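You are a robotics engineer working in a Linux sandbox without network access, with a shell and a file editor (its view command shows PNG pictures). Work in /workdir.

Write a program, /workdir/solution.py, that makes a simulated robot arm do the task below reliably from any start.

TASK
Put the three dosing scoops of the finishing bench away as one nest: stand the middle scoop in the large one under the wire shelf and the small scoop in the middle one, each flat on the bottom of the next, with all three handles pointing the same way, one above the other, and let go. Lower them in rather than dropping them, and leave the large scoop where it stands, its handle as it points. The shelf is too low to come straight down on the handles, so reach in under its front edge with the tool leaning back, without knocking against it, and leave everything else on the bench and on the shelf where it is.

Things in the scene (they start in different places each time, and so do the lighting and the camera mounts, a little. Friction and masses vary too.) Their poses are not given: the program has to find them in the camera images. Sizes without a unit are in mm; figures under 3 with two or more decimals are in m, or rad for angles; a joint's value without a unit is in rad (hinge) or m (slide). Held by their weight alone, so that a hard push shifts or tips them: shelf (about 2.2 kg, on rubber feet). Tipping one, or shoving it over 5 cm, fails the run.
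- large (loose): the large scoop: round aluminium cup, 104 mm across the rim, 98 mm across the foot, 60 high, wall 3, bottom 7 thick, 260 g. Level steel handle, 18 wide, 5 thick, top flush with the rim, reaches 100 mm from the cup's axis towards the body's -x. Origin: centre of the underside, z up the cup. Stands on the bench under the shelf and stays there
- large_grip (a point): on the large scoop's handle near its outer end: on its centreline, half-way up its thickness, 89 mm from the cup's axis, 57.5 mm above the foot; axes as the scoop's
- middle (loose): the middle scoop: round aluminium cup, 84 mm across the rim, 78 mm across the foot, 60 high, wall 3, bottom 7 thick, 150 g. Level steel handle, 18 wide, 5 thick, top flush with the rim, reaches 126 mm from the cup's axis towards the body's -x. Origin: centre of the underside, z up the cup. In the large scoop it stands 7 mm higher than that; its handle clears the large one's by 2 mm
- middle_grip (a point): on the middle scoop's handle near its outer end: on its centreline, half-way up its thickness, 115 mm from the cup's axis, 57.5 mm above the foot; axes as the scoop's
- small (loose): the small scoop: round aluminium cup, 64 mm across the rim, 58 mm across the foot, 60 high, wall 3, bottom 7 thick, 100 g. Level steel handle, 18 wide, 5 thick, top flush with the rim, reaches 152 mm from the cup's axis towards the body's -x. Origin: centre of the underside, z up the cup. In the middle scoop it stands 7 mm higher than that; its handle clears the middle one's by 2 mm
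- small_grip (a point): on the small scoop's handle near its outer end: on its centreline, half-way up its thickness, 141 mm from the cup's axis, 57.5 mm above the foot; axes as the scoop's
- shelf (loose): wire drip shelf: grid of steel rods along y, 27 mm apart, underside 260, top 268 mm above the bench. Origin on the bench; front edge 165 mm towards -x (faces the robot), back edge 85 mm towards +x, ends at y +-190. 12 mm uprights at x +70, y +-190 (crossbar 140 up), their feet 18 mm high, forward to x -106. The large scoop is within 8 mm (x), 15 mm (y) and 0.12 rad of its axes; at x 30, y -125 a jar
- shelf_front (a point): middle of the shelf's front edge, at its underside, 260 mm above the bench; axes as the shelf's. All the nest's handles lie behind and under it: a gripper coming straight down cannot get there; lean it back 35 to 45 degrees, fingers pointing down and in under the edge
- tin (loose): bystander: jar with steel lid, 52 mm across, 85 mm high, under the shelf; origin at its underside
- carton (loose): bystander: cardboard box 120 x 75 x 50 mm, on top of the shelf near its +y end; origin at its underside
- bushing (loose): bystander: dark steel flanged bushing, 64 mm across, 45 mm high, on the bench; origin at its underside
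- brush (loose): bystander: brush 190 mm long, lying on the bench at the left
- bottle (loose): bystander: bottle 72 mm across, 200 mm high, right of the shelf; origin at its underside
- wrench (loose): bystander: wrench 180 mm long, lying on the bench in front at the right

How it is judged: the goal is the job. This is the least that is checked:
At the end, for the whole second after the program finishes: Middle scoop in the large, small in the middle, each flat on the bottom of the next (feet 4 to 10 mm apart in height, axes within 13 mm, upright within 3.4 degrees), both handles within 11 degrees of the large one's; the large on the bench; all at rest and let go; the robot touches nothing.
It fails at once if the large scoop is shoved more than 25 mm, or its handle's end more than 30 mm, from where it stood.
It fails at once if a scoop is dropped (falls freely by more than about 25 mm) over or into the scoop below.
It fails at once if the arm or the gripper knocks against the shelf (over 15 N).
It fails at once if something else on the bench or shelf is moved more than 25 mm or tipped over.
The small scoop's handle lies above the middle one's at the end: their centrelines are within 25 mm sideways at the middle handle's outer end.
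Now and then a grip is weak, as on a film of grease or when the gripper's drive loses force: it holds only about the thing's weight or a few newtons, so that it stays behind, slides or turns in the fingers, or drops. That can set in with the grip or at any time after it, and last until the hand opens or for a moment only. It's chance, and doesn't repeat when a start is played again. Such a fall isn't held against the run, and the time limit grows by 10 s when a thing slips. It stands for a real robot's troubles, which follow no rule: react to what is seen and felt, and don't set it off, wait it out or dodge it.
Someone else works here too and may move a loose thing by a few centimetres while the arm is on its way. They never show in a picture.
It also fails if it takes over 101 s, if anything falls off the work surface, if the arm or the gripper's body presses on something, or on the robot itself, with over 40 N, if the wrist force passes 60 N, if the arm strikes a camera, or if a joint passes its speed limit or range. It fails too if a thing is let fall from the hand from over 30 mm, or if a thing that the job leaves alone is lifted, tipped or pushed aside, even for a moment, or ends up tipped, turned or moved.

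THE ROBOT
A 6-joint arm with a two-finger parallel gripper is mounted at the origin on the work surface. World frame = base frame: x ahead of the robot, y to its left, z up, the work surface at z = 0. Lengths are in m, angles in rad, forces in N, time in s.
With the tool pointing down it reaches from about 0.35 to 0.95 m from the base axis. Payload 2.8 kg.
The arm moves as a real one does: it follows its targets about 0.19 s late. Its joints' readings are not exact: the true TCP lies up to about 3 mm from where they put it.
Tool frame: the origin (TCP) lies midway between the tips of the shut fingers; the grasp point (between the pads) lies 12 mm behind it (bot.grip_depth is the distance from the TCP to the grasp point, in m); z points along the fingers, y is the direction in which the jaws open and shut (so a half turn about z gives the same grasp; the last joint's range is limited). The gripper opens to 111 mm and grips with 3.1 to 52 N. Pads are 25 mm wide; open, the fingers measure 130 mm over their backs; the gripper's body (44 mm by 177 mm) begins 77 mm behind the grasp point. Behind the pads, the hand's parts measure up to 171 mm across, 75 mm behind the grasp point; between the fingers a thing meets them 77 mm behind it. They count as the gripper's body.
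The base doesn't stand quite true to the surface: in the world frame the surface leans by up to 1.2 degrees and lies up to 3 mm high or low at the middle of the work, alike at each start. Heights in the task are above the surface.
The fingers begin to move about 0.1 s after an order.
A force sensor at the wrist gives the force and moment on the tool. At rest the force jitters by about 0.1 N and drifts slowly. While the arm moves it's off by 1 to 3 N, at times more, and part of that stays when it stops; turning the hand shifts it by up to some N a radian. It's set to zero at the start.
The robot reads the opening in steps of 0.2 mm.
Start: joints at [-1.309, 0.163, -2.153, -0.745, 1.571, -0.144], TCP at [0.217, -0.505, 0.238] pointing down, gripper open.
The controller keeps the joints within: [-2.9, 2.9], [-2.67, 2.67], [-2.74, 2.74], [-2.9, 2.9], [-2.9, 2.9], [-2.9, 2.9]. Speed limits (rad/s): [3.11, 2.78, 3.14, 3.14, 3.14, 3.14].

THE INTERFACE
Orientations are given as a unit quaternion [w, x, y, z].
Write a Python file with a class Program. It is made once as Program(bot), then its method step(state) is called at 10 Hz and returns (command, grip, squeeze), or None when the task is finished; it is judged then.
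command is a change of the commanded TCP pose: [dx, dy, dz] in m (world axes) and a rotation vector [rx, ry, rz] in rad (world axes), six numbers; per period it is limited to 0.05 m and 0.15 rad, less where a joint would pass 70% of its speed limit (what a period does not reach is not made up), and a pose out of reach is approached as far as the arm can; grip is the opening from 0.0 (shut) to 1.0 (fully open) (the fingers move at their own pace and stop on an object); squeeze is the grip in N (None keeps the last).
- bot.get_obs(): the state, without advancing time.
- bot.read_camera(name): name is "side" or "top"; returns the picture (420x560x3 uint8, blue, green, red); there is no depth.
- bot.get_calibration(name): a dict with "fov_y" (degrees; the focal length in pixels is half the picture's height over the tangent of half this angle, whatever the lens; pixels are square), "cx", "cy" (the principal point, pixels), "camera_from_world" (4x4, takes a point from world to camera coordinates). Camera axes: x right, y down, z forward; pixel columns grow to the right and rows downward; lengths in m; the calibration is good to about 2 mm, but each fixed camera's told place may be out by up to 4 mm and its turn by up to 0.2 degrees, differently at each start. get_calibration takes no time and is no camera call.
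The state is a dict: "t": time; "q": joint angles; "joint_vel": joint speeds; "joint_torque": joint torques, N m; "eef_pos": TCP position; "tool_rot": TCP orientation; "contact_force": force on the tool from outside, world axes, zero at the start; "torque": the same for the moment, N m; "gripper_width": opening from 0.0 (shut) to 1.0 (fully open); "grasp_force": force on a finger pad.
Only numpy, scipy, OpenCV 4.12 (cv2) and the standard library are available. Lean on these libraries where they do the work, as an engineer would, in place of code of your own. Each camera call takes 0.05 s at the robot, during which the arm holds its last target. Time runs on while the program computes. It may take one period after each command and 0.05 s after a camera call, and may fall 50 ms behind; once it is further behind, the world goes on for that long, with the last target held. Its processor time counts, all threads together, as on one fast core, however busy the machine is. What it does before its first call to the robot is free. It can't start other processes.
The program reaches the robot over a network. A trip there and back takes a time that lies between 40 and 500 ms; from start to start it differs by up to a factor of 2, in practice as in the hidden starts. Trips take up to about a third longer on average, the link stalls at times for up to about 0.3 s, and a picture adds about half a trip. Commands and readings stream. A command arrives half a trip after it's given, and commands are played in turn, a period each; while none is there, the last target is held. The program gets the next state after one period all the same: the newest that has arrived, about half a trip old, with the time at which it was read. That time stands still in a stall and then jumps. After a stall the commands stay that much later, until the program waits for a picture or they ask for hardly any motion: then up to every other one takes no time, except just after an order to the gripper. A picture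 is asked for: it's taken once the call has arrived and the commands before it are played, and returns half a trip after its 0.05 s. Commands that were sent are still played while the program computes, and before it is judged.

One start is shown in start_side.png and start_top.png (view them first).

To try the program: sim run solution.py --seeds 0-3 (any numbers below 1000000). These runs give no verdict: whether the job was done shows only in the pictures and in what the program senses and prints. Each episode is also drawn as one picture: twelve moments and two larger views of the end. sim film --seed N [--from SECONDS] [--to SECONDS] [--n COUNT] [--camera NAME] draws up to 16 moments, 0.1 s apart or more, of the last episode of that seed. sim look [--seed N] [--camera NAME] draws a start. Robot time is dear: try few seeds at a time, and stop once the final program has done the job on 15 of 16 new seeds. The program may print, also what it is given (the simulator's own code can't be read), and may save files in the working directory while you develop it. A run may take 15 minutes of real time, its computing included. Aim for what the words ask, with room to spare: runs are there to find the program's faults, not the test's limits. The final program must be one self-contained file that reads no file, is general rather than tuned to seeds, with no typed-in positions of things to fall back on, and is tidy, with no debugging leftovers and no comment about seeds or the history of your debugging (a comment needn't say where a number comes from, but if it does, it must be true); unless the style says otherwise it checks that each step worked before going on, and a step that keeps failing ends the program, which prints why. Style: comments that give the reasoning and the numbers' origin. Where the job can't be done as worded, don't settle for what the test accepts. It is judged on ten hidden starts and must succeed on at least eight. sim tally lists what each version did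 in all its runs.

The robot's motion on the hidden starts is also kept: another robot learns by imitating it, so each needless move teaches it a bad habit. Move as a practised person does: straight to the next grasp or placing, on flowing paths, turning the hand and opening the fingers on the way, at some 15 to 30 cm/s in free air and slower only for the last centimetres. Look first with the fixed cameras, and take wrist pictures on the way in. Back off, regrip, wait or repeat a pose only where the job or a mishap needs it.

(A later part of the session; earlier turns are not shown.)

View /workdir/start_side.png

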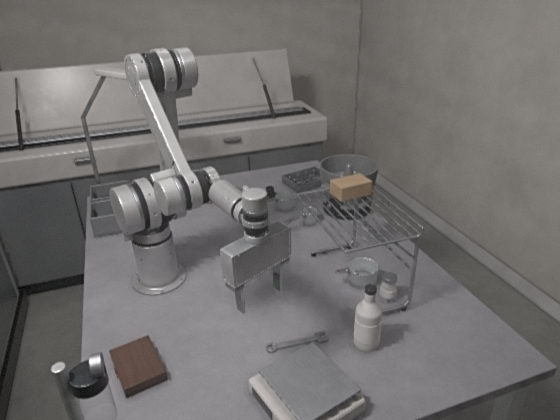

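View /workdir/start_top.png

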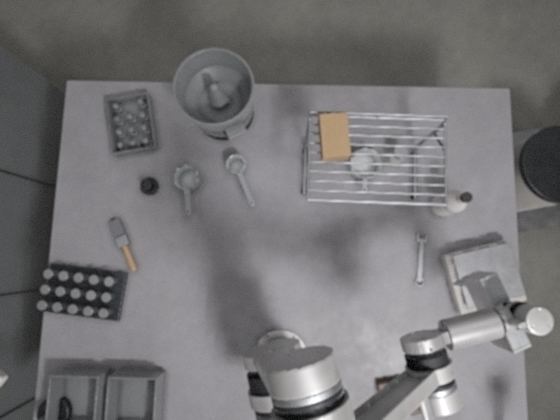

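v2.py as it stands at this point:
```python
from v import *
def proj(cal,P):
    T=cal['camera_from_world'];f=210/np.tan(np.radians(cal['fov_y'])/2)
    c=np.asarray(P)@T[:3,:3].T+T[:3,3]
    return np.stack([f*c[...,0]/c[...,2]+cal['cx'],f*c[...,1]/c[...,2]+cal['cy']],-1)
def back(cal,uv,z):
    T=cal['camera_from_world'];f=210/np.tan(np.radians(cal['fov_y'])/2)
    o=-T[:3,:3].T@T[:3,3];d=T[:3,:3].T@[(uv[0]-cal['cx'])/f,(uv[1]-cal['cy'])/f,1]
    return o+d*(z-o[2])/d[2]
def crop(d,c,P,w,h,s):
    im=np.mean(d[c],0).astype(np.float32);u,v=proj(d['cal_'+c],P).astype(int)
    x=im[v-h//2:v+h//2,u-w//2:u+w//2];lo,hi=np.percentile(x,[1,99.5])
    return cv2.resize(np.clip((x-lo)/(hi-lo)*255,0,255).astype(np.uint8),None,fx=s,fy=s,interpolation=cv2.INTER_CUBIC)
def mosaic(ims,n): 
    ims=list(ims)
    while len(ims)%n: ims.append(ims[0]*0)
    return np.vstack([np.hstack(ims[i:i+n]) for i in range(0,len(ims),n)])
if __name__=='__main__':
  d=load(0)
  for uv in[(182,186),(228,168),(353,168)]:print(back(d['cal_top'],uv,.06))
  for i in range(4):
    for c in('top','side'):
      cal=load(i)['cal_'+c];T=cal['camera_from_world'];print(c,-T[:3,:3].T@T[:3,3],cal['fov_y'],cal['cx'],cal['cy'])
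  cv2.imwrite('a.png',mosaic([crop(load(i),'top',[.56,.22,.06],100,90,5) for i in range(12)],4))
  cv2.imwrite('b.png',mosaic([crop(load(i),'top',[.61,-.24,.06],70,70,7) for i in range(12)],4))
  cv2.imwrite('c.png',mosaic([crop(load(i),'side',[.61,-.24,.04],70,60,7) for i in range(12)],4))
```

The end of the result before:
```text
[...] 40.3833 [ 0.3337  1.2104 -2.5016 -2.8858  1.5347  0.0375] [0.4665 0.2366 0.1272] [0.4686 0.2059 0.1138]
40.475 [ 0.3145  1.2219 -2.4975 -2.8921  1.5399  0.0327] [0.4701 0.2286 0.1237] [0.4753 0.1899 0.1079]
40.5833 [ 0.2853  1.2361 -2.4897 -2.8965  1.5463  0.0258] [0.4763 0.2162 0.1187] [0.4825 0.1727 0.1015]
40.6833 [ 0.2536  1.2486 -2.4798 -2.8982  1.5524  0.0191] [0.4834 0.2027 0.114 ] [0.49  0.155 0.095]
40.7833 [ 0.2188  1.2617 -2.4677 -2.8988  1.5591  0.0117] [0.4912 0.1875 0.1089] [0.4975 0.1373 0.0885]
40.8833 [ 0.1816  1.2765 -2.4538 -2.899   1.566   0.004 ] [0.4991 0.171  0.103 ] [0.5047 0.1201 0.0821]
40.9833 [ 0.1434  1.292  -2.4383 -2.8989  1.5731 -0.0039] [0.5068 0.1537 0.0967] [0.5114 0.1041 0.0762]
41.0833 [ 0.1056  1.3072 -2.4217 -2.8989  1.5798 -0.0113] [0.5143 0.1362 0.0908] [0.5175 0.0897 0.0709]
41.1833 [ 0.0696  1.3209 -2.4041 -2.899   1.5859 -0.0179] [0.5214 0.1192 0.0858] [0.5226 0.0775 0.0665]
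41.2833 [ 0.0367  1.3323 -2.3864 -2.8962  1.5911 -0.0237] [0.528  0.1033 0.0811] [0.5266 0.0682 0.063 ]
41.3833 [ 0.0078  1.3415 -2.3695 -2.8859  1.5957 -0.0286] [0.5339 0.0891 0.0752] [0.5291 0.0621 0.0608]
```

```bash
cd /workdir; cat > ik.py <<'E'
import numpy as np
from scipy.spatial.transform import Rotation as Ro
np.set_printoptions(precision=3,suppress=True,linewidth=160)
H,A2,A3,D4,D5,D6=0.2974,0.4161,0.3506,0.0791,0.2192,0.2319
def rot(yaw,lean):
    c,s=np.cos(lean),np.sin(lean)
    return Ro.from_euler('z',yaw)*Ro.from_matrix([[c,0,s],[0,-1,0],[s,0,-c]])
def ik(p,R):
    z=R.apply([0,0,1]);c=p-D6*z
    q1=np.arctan2(c[1],c[0])-np.arcsin(D4/np.hypot(*c[:2]))
    Rz=Ro.from_euler('z',q1);zl=Rz.inv().apply(z);cl=Rz.inv().apply(c)
    q5=np.pi/2+np.arcsin(zl[1]);ph=np.arctan2(-zl[2],zl[0])
    r,h=cl[0]-D5*np.sin(ph),cl[2]-D5*np.cos(ph)-H
    k=np.arccos((r*r+h*h-A2**2-A3**2)/2/A2/A3)
    q2=np.arctan2(r,h)-np.arctan2(A3*np.sin(k),A2+A3*np.cos(k))
    return np.array([q1,q2,-k,ph-q2-k,q5]),(r,h+H),(A2*np.sin(q2),H+A2*np.cos(q2))
if __name__=='__main__':
 for nm,g,yaw in[('small pick',(.45,.28,.057),.3),('small pick near',(.43,.24,.057),.5),('small pick2',(.49,.13,.057),.2),('mid pick',(.53,.14,.057),.2),('mid pick2',(.48,.28,.057),.2),('pass',(.42,0,.08),0),('pass',(.45,0,.08),0),('pass',(.5,0,.09),0),('front',(.44,-.24,.13),0),('front',(.42,-.2,.13),0),('nest mid',(.53,-.24,.06),0),('nest small',(.49,-.23,.067),0),('nest small',(.49,-.23,.067),-.2),('nest small up',(.49,-.23,.13),-.2)]:
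  print(nm,g,yaw)
  for th in(30,35,38,41,44):
    R=rot(yaw,np.radians(th));q,w,e=ik(np.array(g)+R.apply([0,0,.0115]),R);print('   ',th,q,np.array(w),np.array(e))
E
python3 ik.py
```

```text
small pick (0.45, 0.28, 0.057) 0.3
    30 [ 0.435  1.193 -2.423 -2.565  1.503] [0.227 0.139] [0.387 0.451]
    35 [ 0.44   1.285 -2.389 -2.71   1.49 ] [0.221 0.113] [0.399 0.415]
    38 [ 0.444  1.337 -2.363 -2.788  1.482] [0.219 0.097] [0.405 0.394]
    41 [ 0.447  1.385 -2.334 -2.858  1.474] [0.218 0.08 ] [0.409 0.374]
    44 [ 0.45   1.43  -2.301 -2.923  1.466] [0.217 0.064] [0.412 0.356]
small pick near (0.43, 0.24, 0.057) 0.5
    30 [ 0.303  1.281 -2.523 -2.748  1.669] [0.183 0.14 ] [0.399 0.416]
    35 [ 0.294  1.379 -2.485 -2.895  1.688] [0.177 0.114] [0.409 0.377]
    38 [ 0.289  1.433 -2.457 -2.971  1.7  ] [0.174 0.098] [0.412 0.355]
    41 [ 0.283  1.482 -2.425 -3.04   1.712] [0.172 0.081] [0.414 0.334]
    44 [ 0.278  1.527 -2.39  -3.101  1.724] [0.17  0.065] [0.416 0.316]
small pick2 (0.49, 0.13, 0.057) 0.2
    30 [ 0.075  1.247 -2.487 -2.683  1.633] [0.199 0.139] [0.394 0.43 ]
    35 [ 0.07   1.344 -2.451 -2.83   1.645] [0.192 0.113] [0.405 0.391]
    38 [ 0.066  1.397 -2.423 -2.908  1.653] [0.19  0.096] [0.41  0.369]
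    41 [ 0.063  1.446 -2.392 -2.978  1.66 ] [0.188 0.08 ] [0.413 0.349]
    44 [ 0.06   1.491 -2.358 -3.042  1.668] [0.187 0.064] [0.415 0.33 ]
mid pick (0.53, 0.14, 0.057) 0.2
    30 [ 0.091  1.172 -2.388 -2.51   1.625] [0.241 0.139] [0.383 0.459]
    35 [ 0.087  1.263 -2.358 -2.659  1.635] [0.235 0.112] [0.397 0.423]
    38 [ 0.085  1.315 -2.335 -2.739  1.642] [0.232 0.096] [0.403 0.403]
    41 [ 0.082  1.364 -2.307 -2.812  1.648] [0.23 0.08] [0.407 0.383]
    44 [ 0.079  1.411 -2.275 -2.879  1.654] [0.229 0.064] [0.411 0.364]
mid pick2 (0.48, 0.28, 0.057) 0.2
    30 [ 0.431  1.148 -2.357 -2.447  1.456] [0.255 0.14 ] [0.379 0.468]
    35 [ 0.44   1.236 -2.327 -2.59   1.434] [0.249 0.114] [0.393 0.434]
    38 [ 0.445  1.286 -2.304 -2.668  1.421] [0.247 0.098] [0.399 0.414]
    41 [ 0.45   1.334 -2.276 -2.739  1.408] [0.246 0.082] [0.404 0.395]
    44 [ 0.455  1.38  -2.244 -2.805  1.395] [0.246 0.066] [0.409 0.377]
pass (0.42, 0, 0.08) 0
    30 [-0.258  1.481 -2.723 -3.143  1.699] [0.108 0.164] [0.414 0.335]
    35 [-0.273  1.584 -2.674 -3.281  1.726] [0.101 0.138] [0.416 0.292]
    38 [-0.282  1.635 -2.64  -3.347  1.743] [0.098 0.122] [0.415 0.271]
    41 [-0.291  1.678 -2.602 -3.404  1.76 ] [0.095 0.106] [0.414 0.253]
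    44 [-0.301  1.715 -2.563 -3.452  1.778] [0.094 0.09 ] [0.412 0.238]
pass (0.45, 0, 0.08) 0
    30 [-0.235  1.341 -2.661 -2.943  1.687] [0.139 0.164] [0.405 0.392]
    35 [-0.247  1.45  -2.62  -3.095  1.711] [0.132 0.137] [0.413 0.348]
    38 [-0.254  1.506 -2.589 -3.172  1.726] [0.129 0.121] [0.415 0.324]
    41 [-0.262  1.555 -2.555 -3.238  1.742] [0.127 0.105] [0.416 0.304]
    44 [-0.27   1.598 -2.518 -3.296  1.757] [0.126 0.089] [0.416 0.286]
pass (0.5, 0, 0.09) 0
    30 [-0.204  1.146 -2.562 -2.652  1.672] [0.191 0.173] [0.379 0.469]
    35 [-0.213  1.255 -2.533 -2.818  1.693] [0.184 0.147] [0.396 0.426]
    38 [-0.219  1.315 -2.51  -2.905  1.705] [0.181 0.131] [0.403 0.403]
    41 [-0.224  1.37  -2.482 -2.983  1.717] [0.179 0.115] [0.408 0.381]
    44 [-0.23   1.42  -2.45  -3.053  1.73 ] [0.178 0.098] [0.411 0.36 ]
front (0.44, -0.24, 0.13) 0
    30 [-0.824  0.852 -2.63  -2.285  1.947] [0.196 0.241] [0.313 0.571]
    35 [-0.855  0.967 -2.632 -2.459  2.018] [0.188 0.219] [0.343 0.534]
    38 [-0.873  1.036 -2.627 -2.557  2.062] [0.183 0.205] [0.358 0.509]
    41 [-0.892  1.103 -2.616 -2.648  2.107] [0.18  0.191] [0.371 0.485]
    44 [-0.91   1.168 -2.601 -2.733  2.151] [0.177 0.177] [0.383 0.461]
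front (0.42, -0.2, 0.13) 0
    30 [-0.789  0.956 -2.734 -2.505  1.934] [0.157 0.238] [0.34  0.538]
    35 [-0.823  1.095 -2.73  -2.699  2.005] [0.148 0.216] [0.37  0.488]
    38 [-0.843  1.173 -2.721 -2.803  2.048] [0.144 0.203] [0.384 0.458]
    41 [-0.863  1.247 -2.706 -2.897  2.092] [0.14  0.188] [0.394 0.43 ]
    44 [-0.883  1.314 -2.686 -2.979  2.137] [0.137 0.174] [0.402 0.403]
nest mid (0.53, -0.24, 0.06) 0
    30 [-0.684  1.059 -2.33  -2.239  1.892] [0.277 0.161] [0.363 0.501]
    35 [-0.706  1.141 -2.316 -2.376  1.952] [0.269 0.137] [0.378 0.471]
    38 [-0.719  1.191 -2.302 -2.453  1.988] [0.266 0.123] [0.386 0.452]
    41 [-0.732  1.24  -2.283 -2.526  2.025] [0.263 0.107] [0.393 0.433]
    44 [-0.745  1.287 -2.26  -2.594  2.061] [0.261 0.092] [0.4   0.414]
nest small (0.49, -0.23, 0.067) 0
    30 [-0.724  1.072 -2.449 -2.358  1.908] [0.236 0.171] [0.365 0.497]
    35 [-0.749  1.163 -2.434 -2.5    1.972] [0.228 0.148] [0.382 0.462]
    38 [-0.764  1.217 -2.419 -2.578  2.011] [0.224 0.133] [0.39  0.442]
    41 [-0.779  1.269 -2.4   -2.652  2.05 ] [0.221 0.118] [0.397 0.421]
    44 [-0.794  1.319 -2.376 -2.72   2.089] [0.219 0.103] [0.403 0.401]
nest small (0.49, -0.23, 0.067) -0.2
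    30 [-0.682  1.12  -2.438 -2.461  1.805] [0.233 0.158] [0.375 0.479]
    35 [-0.7    1.215 -2.416 -2.611  1.849] [0.225 0.133] [0.39  0.442]
    38 [-0.711  1.27  -2.396 -2.693  1.877] [0.222 0.117] [0.397 0.421]
    41 [-0.722  1.322 -2.372 -2.769  1.904] [0.219 0.101] [0.403 0.4  ]
    44 [-0.733  1.371 -2.344 -2.838  1.931] [0.218 0.085] [0.408 0.38 ]
nest small up (0.49, -0.23, 0.13) -0.2
    30 [-0.682  0.888 -2.514 -2.304  1.805] [0.233 0.221] [0.323 0.56 ]
    35 [-0.7    0.996 -2.507 -2.483  1.849] [0.225 0.196] [0.349 0.524]
    38 [-0.711  1.059 -2.496 -2.582  1.877] [0.222 0.18 ] [0.363 0.501]
    41 [-0.722  1.12  -2.48  -2.675  1.904] [0.219 0.164] [0.374 0.479]
    44 [-0.733  1.178 -2.459 -2.76   1.931] [0.218 0.148] [0.384 0.457]
```

```bash
cd /workdir; cat > vis.py <<'E'
from collections import namedtuple

import cv2
import numpy as np

# ---------------------------------------------------------------- the scene

# Rim radius, foot radius and handle reach, from the task's drawing.
Scoop = namedtuple("Scoop", "name rim foot reach")
LARGE = Scoop("large", 0.052, 0.049, 0.100)
MIDDLE = Scoop("middle", 0.042, 0.039, 0.126)
SMALL = Scoop("small", 0.032, 0.029, 0.152)
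CUP_HEIGHT, WALL, BOTTOM = 0.060, 0.003, 0.007
HANDLE_WIDTH, HANDLE_THICK = 0.018, 0.005

# The shelf in its own frame: ten rods of a grid 260 to 268 mm up.
SHELF_FRONT, SHELF_BACK, SHELF_END = -0.165, 0.085, 0.190
SHELF_Z, ROD_RADIUS, ROD_COUNT = 0.264, 0.004, 10


def bench_z(x, y):
    """The bench's height, the same at each start: a plane through four fingertip touches."""
    return -0.0027 + 0.0165 * (x - 0.39) + 0.005 * y


def heading(yaw):
    """Level unit vector(s) at this angle from the world's x axis."""
    return np.stack([np.cos(yaw), np.sin(yaw), np.zeros_like(yaw)], -1)


def turned(points, yaw):
    """Points (n, 3) turned about z by each of the angles: (..., n, 3)."""
    c, s = np.cos(yaw)[..., None], np.sin(yaw)[..., None]
    x, y, z = points.T
    return np.stack([c * x - s * y, s * x + c * y, z + 0 * c], -1)


def span(half, step):
    n = int(round(half / step))
    return np.arange(-n, n + 1) * step


# ------------------------------------------------------------------- vision

UP = np.array([0.0, 0.0, 1.0])
STEP, RIM, ROD = range(3)       # kinds of outline: a plain edge, a rim, a thin rod
DIRECTIONS = 12                 # edge filters, 15 degrees apart


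def edge_filters():
    """Odd (edge) and even (line) filters, as narrow as the lens's blur and drawn out along the edge."""
    v, u = np.mgrid[-4:5, -4:5]
    bank = []
    for angle in np.arange(DIRECTIONS) * np.pi / DIRECTIONS:
        along = u * np.cos(angle) + v * np.sin(angle)
        across = (v * np.cos(angle) - u * np.sin(angle)) / 0.85
        bell = np.exp(-0.5 * (across ** 2 + (along / 1.7) ** 2))
        odd, even = across * bell, (1 - across ** 2) * bell
        even -= bell * even.sum() / bell.sum()
        bank.append([(k / np.linalg.norm(k)).astype(np.float32) for k in (odd, even)])
    return bank


FILTERS = edge_filters()
# Brightness, and two colour differences at double weight: a scoop may differ from the bench in tint alone.
OPPONENT = np.array([[1 / 3, 1 / 3, 1 / 3], [0, -1.0, 1.0], [1.0, -0.5, -0.5]], np.float32)


class Camera:
    def __init__(self, calibration):
        pose = np.asarray(calibration["camera_from_world"])
        focal = 210 / np.tan(np.radians(calibration["fov_y"]) / 2)
        lens = np.array([[focal, 0, calibration["cx"]], [0, focal, calibration["cy"]], [0, 0, 1]])
        self.matrix = lens @ pose[:3]
        self.centre = -pose[:3, :3].T @ pose[:3, 3]

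    def project(self, points):
        h = points @ self.matrix[:, :3].T + self.matrix[:, 3]
        return h[..., :2] / h[..., 2:]

    def direction(self, points, tangents):
        """The angle in the picture of short lines in space."""
        d = self.project(points + 0.001 * tangents) - self.project(points)
        return np.arctan2(d[..., 1], d[..., 0])


# Points of a model's outline about its origin, their tangents, kinds and weights.
Outline = namedtuple("Outline", "points tangents kinds weights")


def joined(parts):
    """One outline from (points, tangents, kind, weight) pieces."""
    return Outline(np.vstack([p for p, _, _, _ in parts]),
                   np.vstack([np.broadcast_to(t, p.shape) for p, t, _, _ in parts]),
                   np.concatenate([np.full(len(p), k) for p, _, k, _ in parts]),
                   np.concatenate([np.full(len(p), w) for p, _, _, w in parts]))


def cup_outline(scoop, view, nested=False):
    """What shows of a cup from the direction `view`: the rim and, unless nested, foot, floor and flanks."""
    angles = np.arange(48) * np.pi / 24
    radial, tangent = heading(angles), heading(angles + np.pi / 2)
    parts = [((scoop.rim - WALL / 2) * radial + CUP_HEIGHT * UP, tangent, RIM, 1.0)]
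    if not nested:
        slant = view / view[2]
        foot = scoop.foot * radial
        seen = (np.linalg.norm((foot + CUP_HEIGHT * slant)[:, :2], axis=1) > scoop.rim + 0.006) & (radial @ view > 0)
        parts.append((foot[seen], tangent[seen], STEP, 0.4))
        floor = (scoop.foot - WALL) * radial + BOTTOM * UP
        seen = np.linalg.norm((floor + (CUP_HEIGHT - BOTTOM) * slant)[:, :2], axis=1) < scoop.rim - 0.009
        parts.append((floor[seen], tangent[seen], STEP, 0.3))
        if np.hypot(*slant[:2]) > 1:
            for side in (-1, 1):
                out = heading(np.arctan2(view[1], view[0]) + side * np.pi / 2)
                flank = np.linspace(scoop.foot * out, scoop.rim * out + CUP_HEIGHT * UP, 9)[1:-1]
                parts.append((flank, UP, STEP, 0.8))
    return joined(parts)


def handle_outline(scoop, view, hidden):
    """The handle's two edges and its end; `hidden` is the length that the fingers cover."""
    x = -np.arange(scoop.rim + 0.007, scoop.reach - 0.005 - hidden, 0.004)
    parts = []
    for side in (-1, 1):
        z = CUP_HEIGHT - (HANDLE_THICK if side * view[1] > 0 else 0)
        parts.append((np.c_[x, 0 * x + side * HANDLE_WIDTH / 2, 0 * x + z], [1.0, 0, 0], STEP, 0.8))
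    if not hidden:
        end = np.array([[-scoop.reach, y, CUP_HEIGHT - HANDLE_THICK / 2] for y in (-0.002, 0, 0.002)])
        parts.append((end, [0, 1.0, 0], STEP, 0.8))
    return joined(parts)


def shelf_outline():
    front, back = SHELF_FRONT + ROD_RADIUS, SHELF_BACK - ROD_RADIUS
    parts = [(np.linspace([x, -0.18, SHELF_Z], [x, 0.06, SHELF_Z], 10), [0, 1.0, 0], ROD, 1.0)
             for x in np.linspace(front, back, ROD_COUNT)]
    parts += [(np.linspace([front, y, SHELF_Z], [back, y, SHELF_Z], 24), [1.0, 0, 0], ROD, 1.0)
              for y in (-SHELF_END, SHELF_END)]
    return joined(parts)


class EdgeMap:
    """How strongly each kind of outline shows, per pixel and direction, in a part of a picture.

    Bare metal on a grey bench is lighter or darker as the light falls, so the
    sign is dropped and the strength is taken against the contrast nearby.
    """
    NOISE = 7.0     # in filter units: a few times the pictures' noise of about 2 grey levels

    def __init__(self, camera, picture, centre, half_size, heights=(0.0, CUP_HEIGHT)):
        self.camera = camera
        hx, hy = np.broadcast_to(half_size, 2)
        corners = camera.project(centre + np.array([[x, y, z] for x in (-hx, hx) for y in (-hy, hy) for z in heights]))
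        limit = np.array(picture.shape[1::-1])
        self.origin = np.clip(corners.min(0).astype(int) - 5, 0, limit - 16)
        (u0, v0), (u1, v1) = self.origin, np.clip(corners.max(0).astype(int) + 6, self.origin + 16, limit)
        image = cv2.transform(picture[v0:v1, u0:u1].astype(np.float32), OPPONENT)
        grey = np.ascontiguousarray(image[..., 0])
        add = np.ones((1, 3), np.float32)
        edge = np.array([cv2.transform(cv2.filter2D(image, -1, odd) ** 2, add) for odd, _ in FILTERS])
        line = np.array([cv2.filter2D(grey, -1, even) for _, even in FILTERS])
        nearby = cv2.GaussianBlur(edge.mean(0), (0, 0), 2.0) * 2 + self.NOISE ** 2
        energy = np.array([edge, 0.6 * edge + 3 * np.maximum(line, 0) ** 2, 0.4 * edge + 3 * line ** 2])
        strength = np.sqrt(energy / nearby)
        strength -= 0.7 * strength.mean(1, keepdims=True)      # texture shows in all directions alike
        self.height, self.width = grey.shape
        self.maps = strength.reshape(-1, self.width)

    def score(self, outline, places, yaws, rods=None):
        """Weighted sums of edge strength and of weight, for the outline at all places (n, 3) and yaws (m): (m, n).

        `rods` is the direction of the shelf's rods, if they are in the way: edges along them prove nothing.
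        """
        middle = places.mean(0)
        points = turned(outline.points, yaws) + middle
        angle = self.camera.direction(points, turned(outline.tangents, yaws))
        weights = np.broadcast_to(outline.weights, angle.shape)
        if rods is not None:
            weights = weights * (np.abs(np.sin(angle - self.camera.direction(middle, rods))) > 0.4)
        layer = outline.kinds * DIRECTIONS + np.round(angle * DIRECTIONS / np.pi).astype(int) % DIRECTIONS
        base = (points @ self.camera.matrix[:, :3].T + self.camera.matrix[:, 3]).astype(np.float32)
        shift = ((places - middle) @ self.camera.matrix[:, :3].T).astype(np.float32)
        u, v, w = (base[:, None, :, i] + shift[None, :, None, i] for i in range(3))
        u = np.clip(u / w - np.float32(self.origin[0]), 0, self.width - 1)
        v = np.clip(v / w - np.float32(self.origin[1]), 0, self.height - 1) + (layer * self.height).astype(np.float32)[:, None]
        found = np.array([cv2.remap(self.maps, a, b, cv2.INTER_LINEAR) for a, b in zip(u, v)])
        return np.einsum("mnk,mk->mn", found, weights.astype(np.float32)), weights.sum(1)[:, None]


# A pose as one camera sees it: the foot's centre, the yaw, and the mean edge strength along the outline.
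Sighting = namedtuple("Sighting", "place yaw score")


def grid(centre, half, step):
    """Places around the centre, parallel to the bench."""
    hx, hy = np.broadcast_to(half, 2)
    x, y = (a.ravel() for a in np.meshgrid(span(hx, step), span(hy, step)))
    return centre + np.c_[x, y, bench_z(x, y) - bench_z(0, 0)]


def fit_scoop(edges, scoop, place, yaw, reach, swing, rods=None, hidden=0.0, nested=False):
    """The best pose within `reach` and `swing` of a guess: a coarse grid, then a fine one."""
    view = edges.camera.centre - place
    cup = cup_outline(scoop, view, nested)
    for half, step, half_turn, turn_step in ((reach, 0.002, swing, 0.03), (0.002, 0.0005, 0.03, 0.0075)):
        handle = handle_outline(scoop, turned(view[None], np.array(-yaw))[0], hidden)
        places, yaws = grid(place, half, step), yaw + span(half_turn, turn_step)
        cup_sum, cup_weight = edges.score(cup, places, np.zeros(1), rods)
        best = np.argsort(cup_sum[0])[-60:]
        handle_sum, handle_weight = edges.score(handle, places[best], yaws, rods)
        total = (cup_sum[:, best] + handle_sum) / (cup_weight + handle_weight)
        i, j = np.unravel_index(total.argmax(), total.shape)
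        place, yaw = places[best[j]], yaws[i]
    return Sighting(place, yaw, total[i, j])


def search_scoop(edges, scoop, centre, half_size, yaws, rods=None):
    """The best pose in a whole area: the likeliest rims, each tried with a handle in every direction."""
    places = grid(centre, half_size, 0.004)
    rim = Outline(*(a[::2] for a in cup_outline(scoop, UP, nested=True)))
    ring = edges.score(rim, places, np.zeros(1), rods)[0].reshape(-1, len(span(np.broadcast_to(half_size, 2)[0], 0.004)))
    peaks = np.flatnonzero(ring == cv2.dilate(ring, np.ones((5, 5))))
    fits = []
    for place in places[peaks[np.argsort(ring.flat[peaks])[-6:]]]:
        handle = edges.score(handle_outline(scoop, UP, 0.0), grid(place, 0.003, 0.003), yaws, rods)[0]
        fits.append(fit_scoop(edges, scoop, place, yaws[handle.max(1).argmax()], 0.006, 0.09, rods))
    return sorted(fits,key=lambda f: -f.score)
E
cat > t1.py <<'E'
from vis import *; from v2 import load,mosaic; import time,sys,pickle
np.set_printoptions(precision=4,suppress=True,linewidth=160)
def overlay(cam,pic,items,P,w=70,s=6):
    u,v=cam.project(P).astype(int);u-=w//2;v-=w//2
    x=pic[v:v+w,u:u+w].astype(np.float32);lo,hi=np.percentile(x,[1,99.5])
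    im=cv2.resize(np.clip((x-lo)/(hi-lo)*255,0,255).astype(np.uint8),None,fx=s,fy=s,interpolation=cv2.INTER_CUBIC)
    for sc,f in items:
        view=cam.centre-f.place
        pts=np.vstack([cup_outline(sc,view).points,turned(handle_outline(sc,turned(view[None],np.array(-f.yaw))[0],0).points,np.array(f.yaw))])+f.place
        for p in (cam.project(pts)-[u,v]+.5)*s-.5: cv2.circle(im,tuple((p*16).astype(int)),14,(0,0,255),-1,cv2.LINE_AA,4)
    return im
if __name__=='__main__':
  A,B,C=[],[],[]
  for i in range(12):
    d=load(i);top,side=Camera(d['cal_top']),Camera(d['cal_side']);t=time.process_time()
    c=np.array([.6,.22,bench_z(.6,.22)]);e=EdgeMap(top,d['top'][0],c,(.26,.3));t1=time.process_time()-t
    r=[search_scoop(e,s,c,(.13,.2),span(1.2,.04)) for s in(MIDDLE,SMALL)];t2=time.process_time()-t
    A.append(overlay(top,d['top'][0],[(MIDDLE,r[0][0]),(SMALL,r[1][0])],np.array([.56,.24,.06]),100,5))
    c=np.array([.64,-.24,bench_z(.64,-.24)]);es=EdgeMap(side,d['side'][0],c,.2);ls=search_scoop(es,LARGE,c,.1,span(.5,.04))
    e=EdgeMap(top,d['top'][0],c,.15);lt=fit_scoop(e,LARGE,ls[0].place,ls[0].yaw,.016,.15,np.array([0,1.,0]));t3=time.process_time()-t
    B.append(overlay(top,d['top'][0],[(LARGE,lt)],lt.place+[-.02,0,.06]));C.append(overlay(side,d['side'][0],[(LARGE,ls[0])],ls[0].place+[-.02,0,.04]))
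    print(i,*['%s %.2f %.2f/%.2f |'%(x[0].place[:2].round(3),x[0].yaw,x[0].score,x[1].score) for x in r+[ls]],((lt.place-ls[0].place)*1e3)[:2].round(1),'%.3f %.2f'%(lt.yaw-ls[0].yaw,lt.score),np.round([t1,t2,t3],2))
  for n,x in zip('abc',(A,B,C)):cv2.imwrite(n+'.png',mosaic(x,4))
E
python3 t1.py
```

View /workdir/a.png

View /workdir/b.png

View /workdir/c.png

```text
0 [0.646 0.167] 0.21 0.69/0.49 | [0.584 0.32 ] 0.29 0.78/0.54 | [ 0.638 -0.26 ] 0.02 0.77/0.38 | [6.5 4.5] -0.022 0.64 [0.04 0.09 0.16]
1 [0.598 0.33 ] 0.12 0.85/0.52 | [0.653 0.171] 0.32 0.75/0.57 | [ 0.63  -0.255] -0.21 0.97/0.38 | [ 2. -6.] 0.008 0.58 [0.03 0.09 0.13]
2 [0.605 0.347] 0.30 0.66/0.48 | [0.618 0.164] 0.15 0.68/0.49 | [ 0.625 -0.264] 0.09 0.69/0.40 | [-3. 15.] -0.037 0.68 [0.02 0.07 0.12]
3 [0.606 0.339] 0.22 0.69/0.49 | [0.642 0.174] 0.11 0.67/0.43 | [ 0.643 -0.264] -0.13 0.68/0.40 | [-0.5  0.5] -0.052 0.27 [0.02 0.08 0.13]
4 [0.6   0.317] 0.07 0.74/0.58 | [0.626 0.17 ] 0.22 0.84/0.54 | [ 0.63  -0.272] 0.03 1.00/0.42 | [2.  4.5] 0.045 0.47 [0.02 0.08 0.13]
5 [0.618 0.164] 0.07 0.68/0.51 | [0.601 0.322] 0.08 0.71/0.57 | [ 0.636 -0.248] -0.11 0.73/0.41 | [-5. -3.] 0.150 0.64 [0.02 0.05 0.08]
6 [0.647 0.172] 0.42 0.68/0.51 | [0.586 0.317] 0.10 0.80/0.57 | [ 0.63 -0.23] 0.06 0.95/0.41 | [ 3.5 -3. ] -0.015 0.66 [0.02 0.08 0.11]
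7 [0.599 0.153] 0.22 0.69/0.49 | [0.601 0.316] 0.26 0.70/0.54 | [ 0.642 -0.262] -0.04 0.60/0.47 | [-0.5 -1. ] 0.015 0.44 [0.02 0.06 0.09]
8 [0.616 0.318] 0.31 0.84/0.57 | [0.612 0.164] 0.16 0.85/0.56 | [ 0.629 -0.254] 0.03 0.66/0.40 | [4.5 7.5] -0.030 0.31 [0.02 0.06 0.1 ]
9 [0.608 0.335] 0.28 0.72/0.47 | [0.613 0.174] 0.31 0.73/0.52 | [ 0.606 -0.236] -0.03 0.77/0.39 | [10.  -2.5] -0.068 0.54 [0.01 0.05 0.09]
10 [0.614 0.339] 0.07 0.61/0.47 | [0.622 0.156] 0.34 0.60/0.46 | [ 0.615 -0.251] -0.02 0.84/0.42 | [ 2. -6.] 0.000 0.55 [0.02 0.07 0.13]
11 [0.626 0.164] 0.27 0.79/0.49 | [0.612 0.32 ] 0.24 0.69/0.56 | [ 0.614 -0.24 ] -0.12 0.60/0.49 | [  6.5 -11. ] -0.060 0.16 [0.02 0.09 0.14]
```

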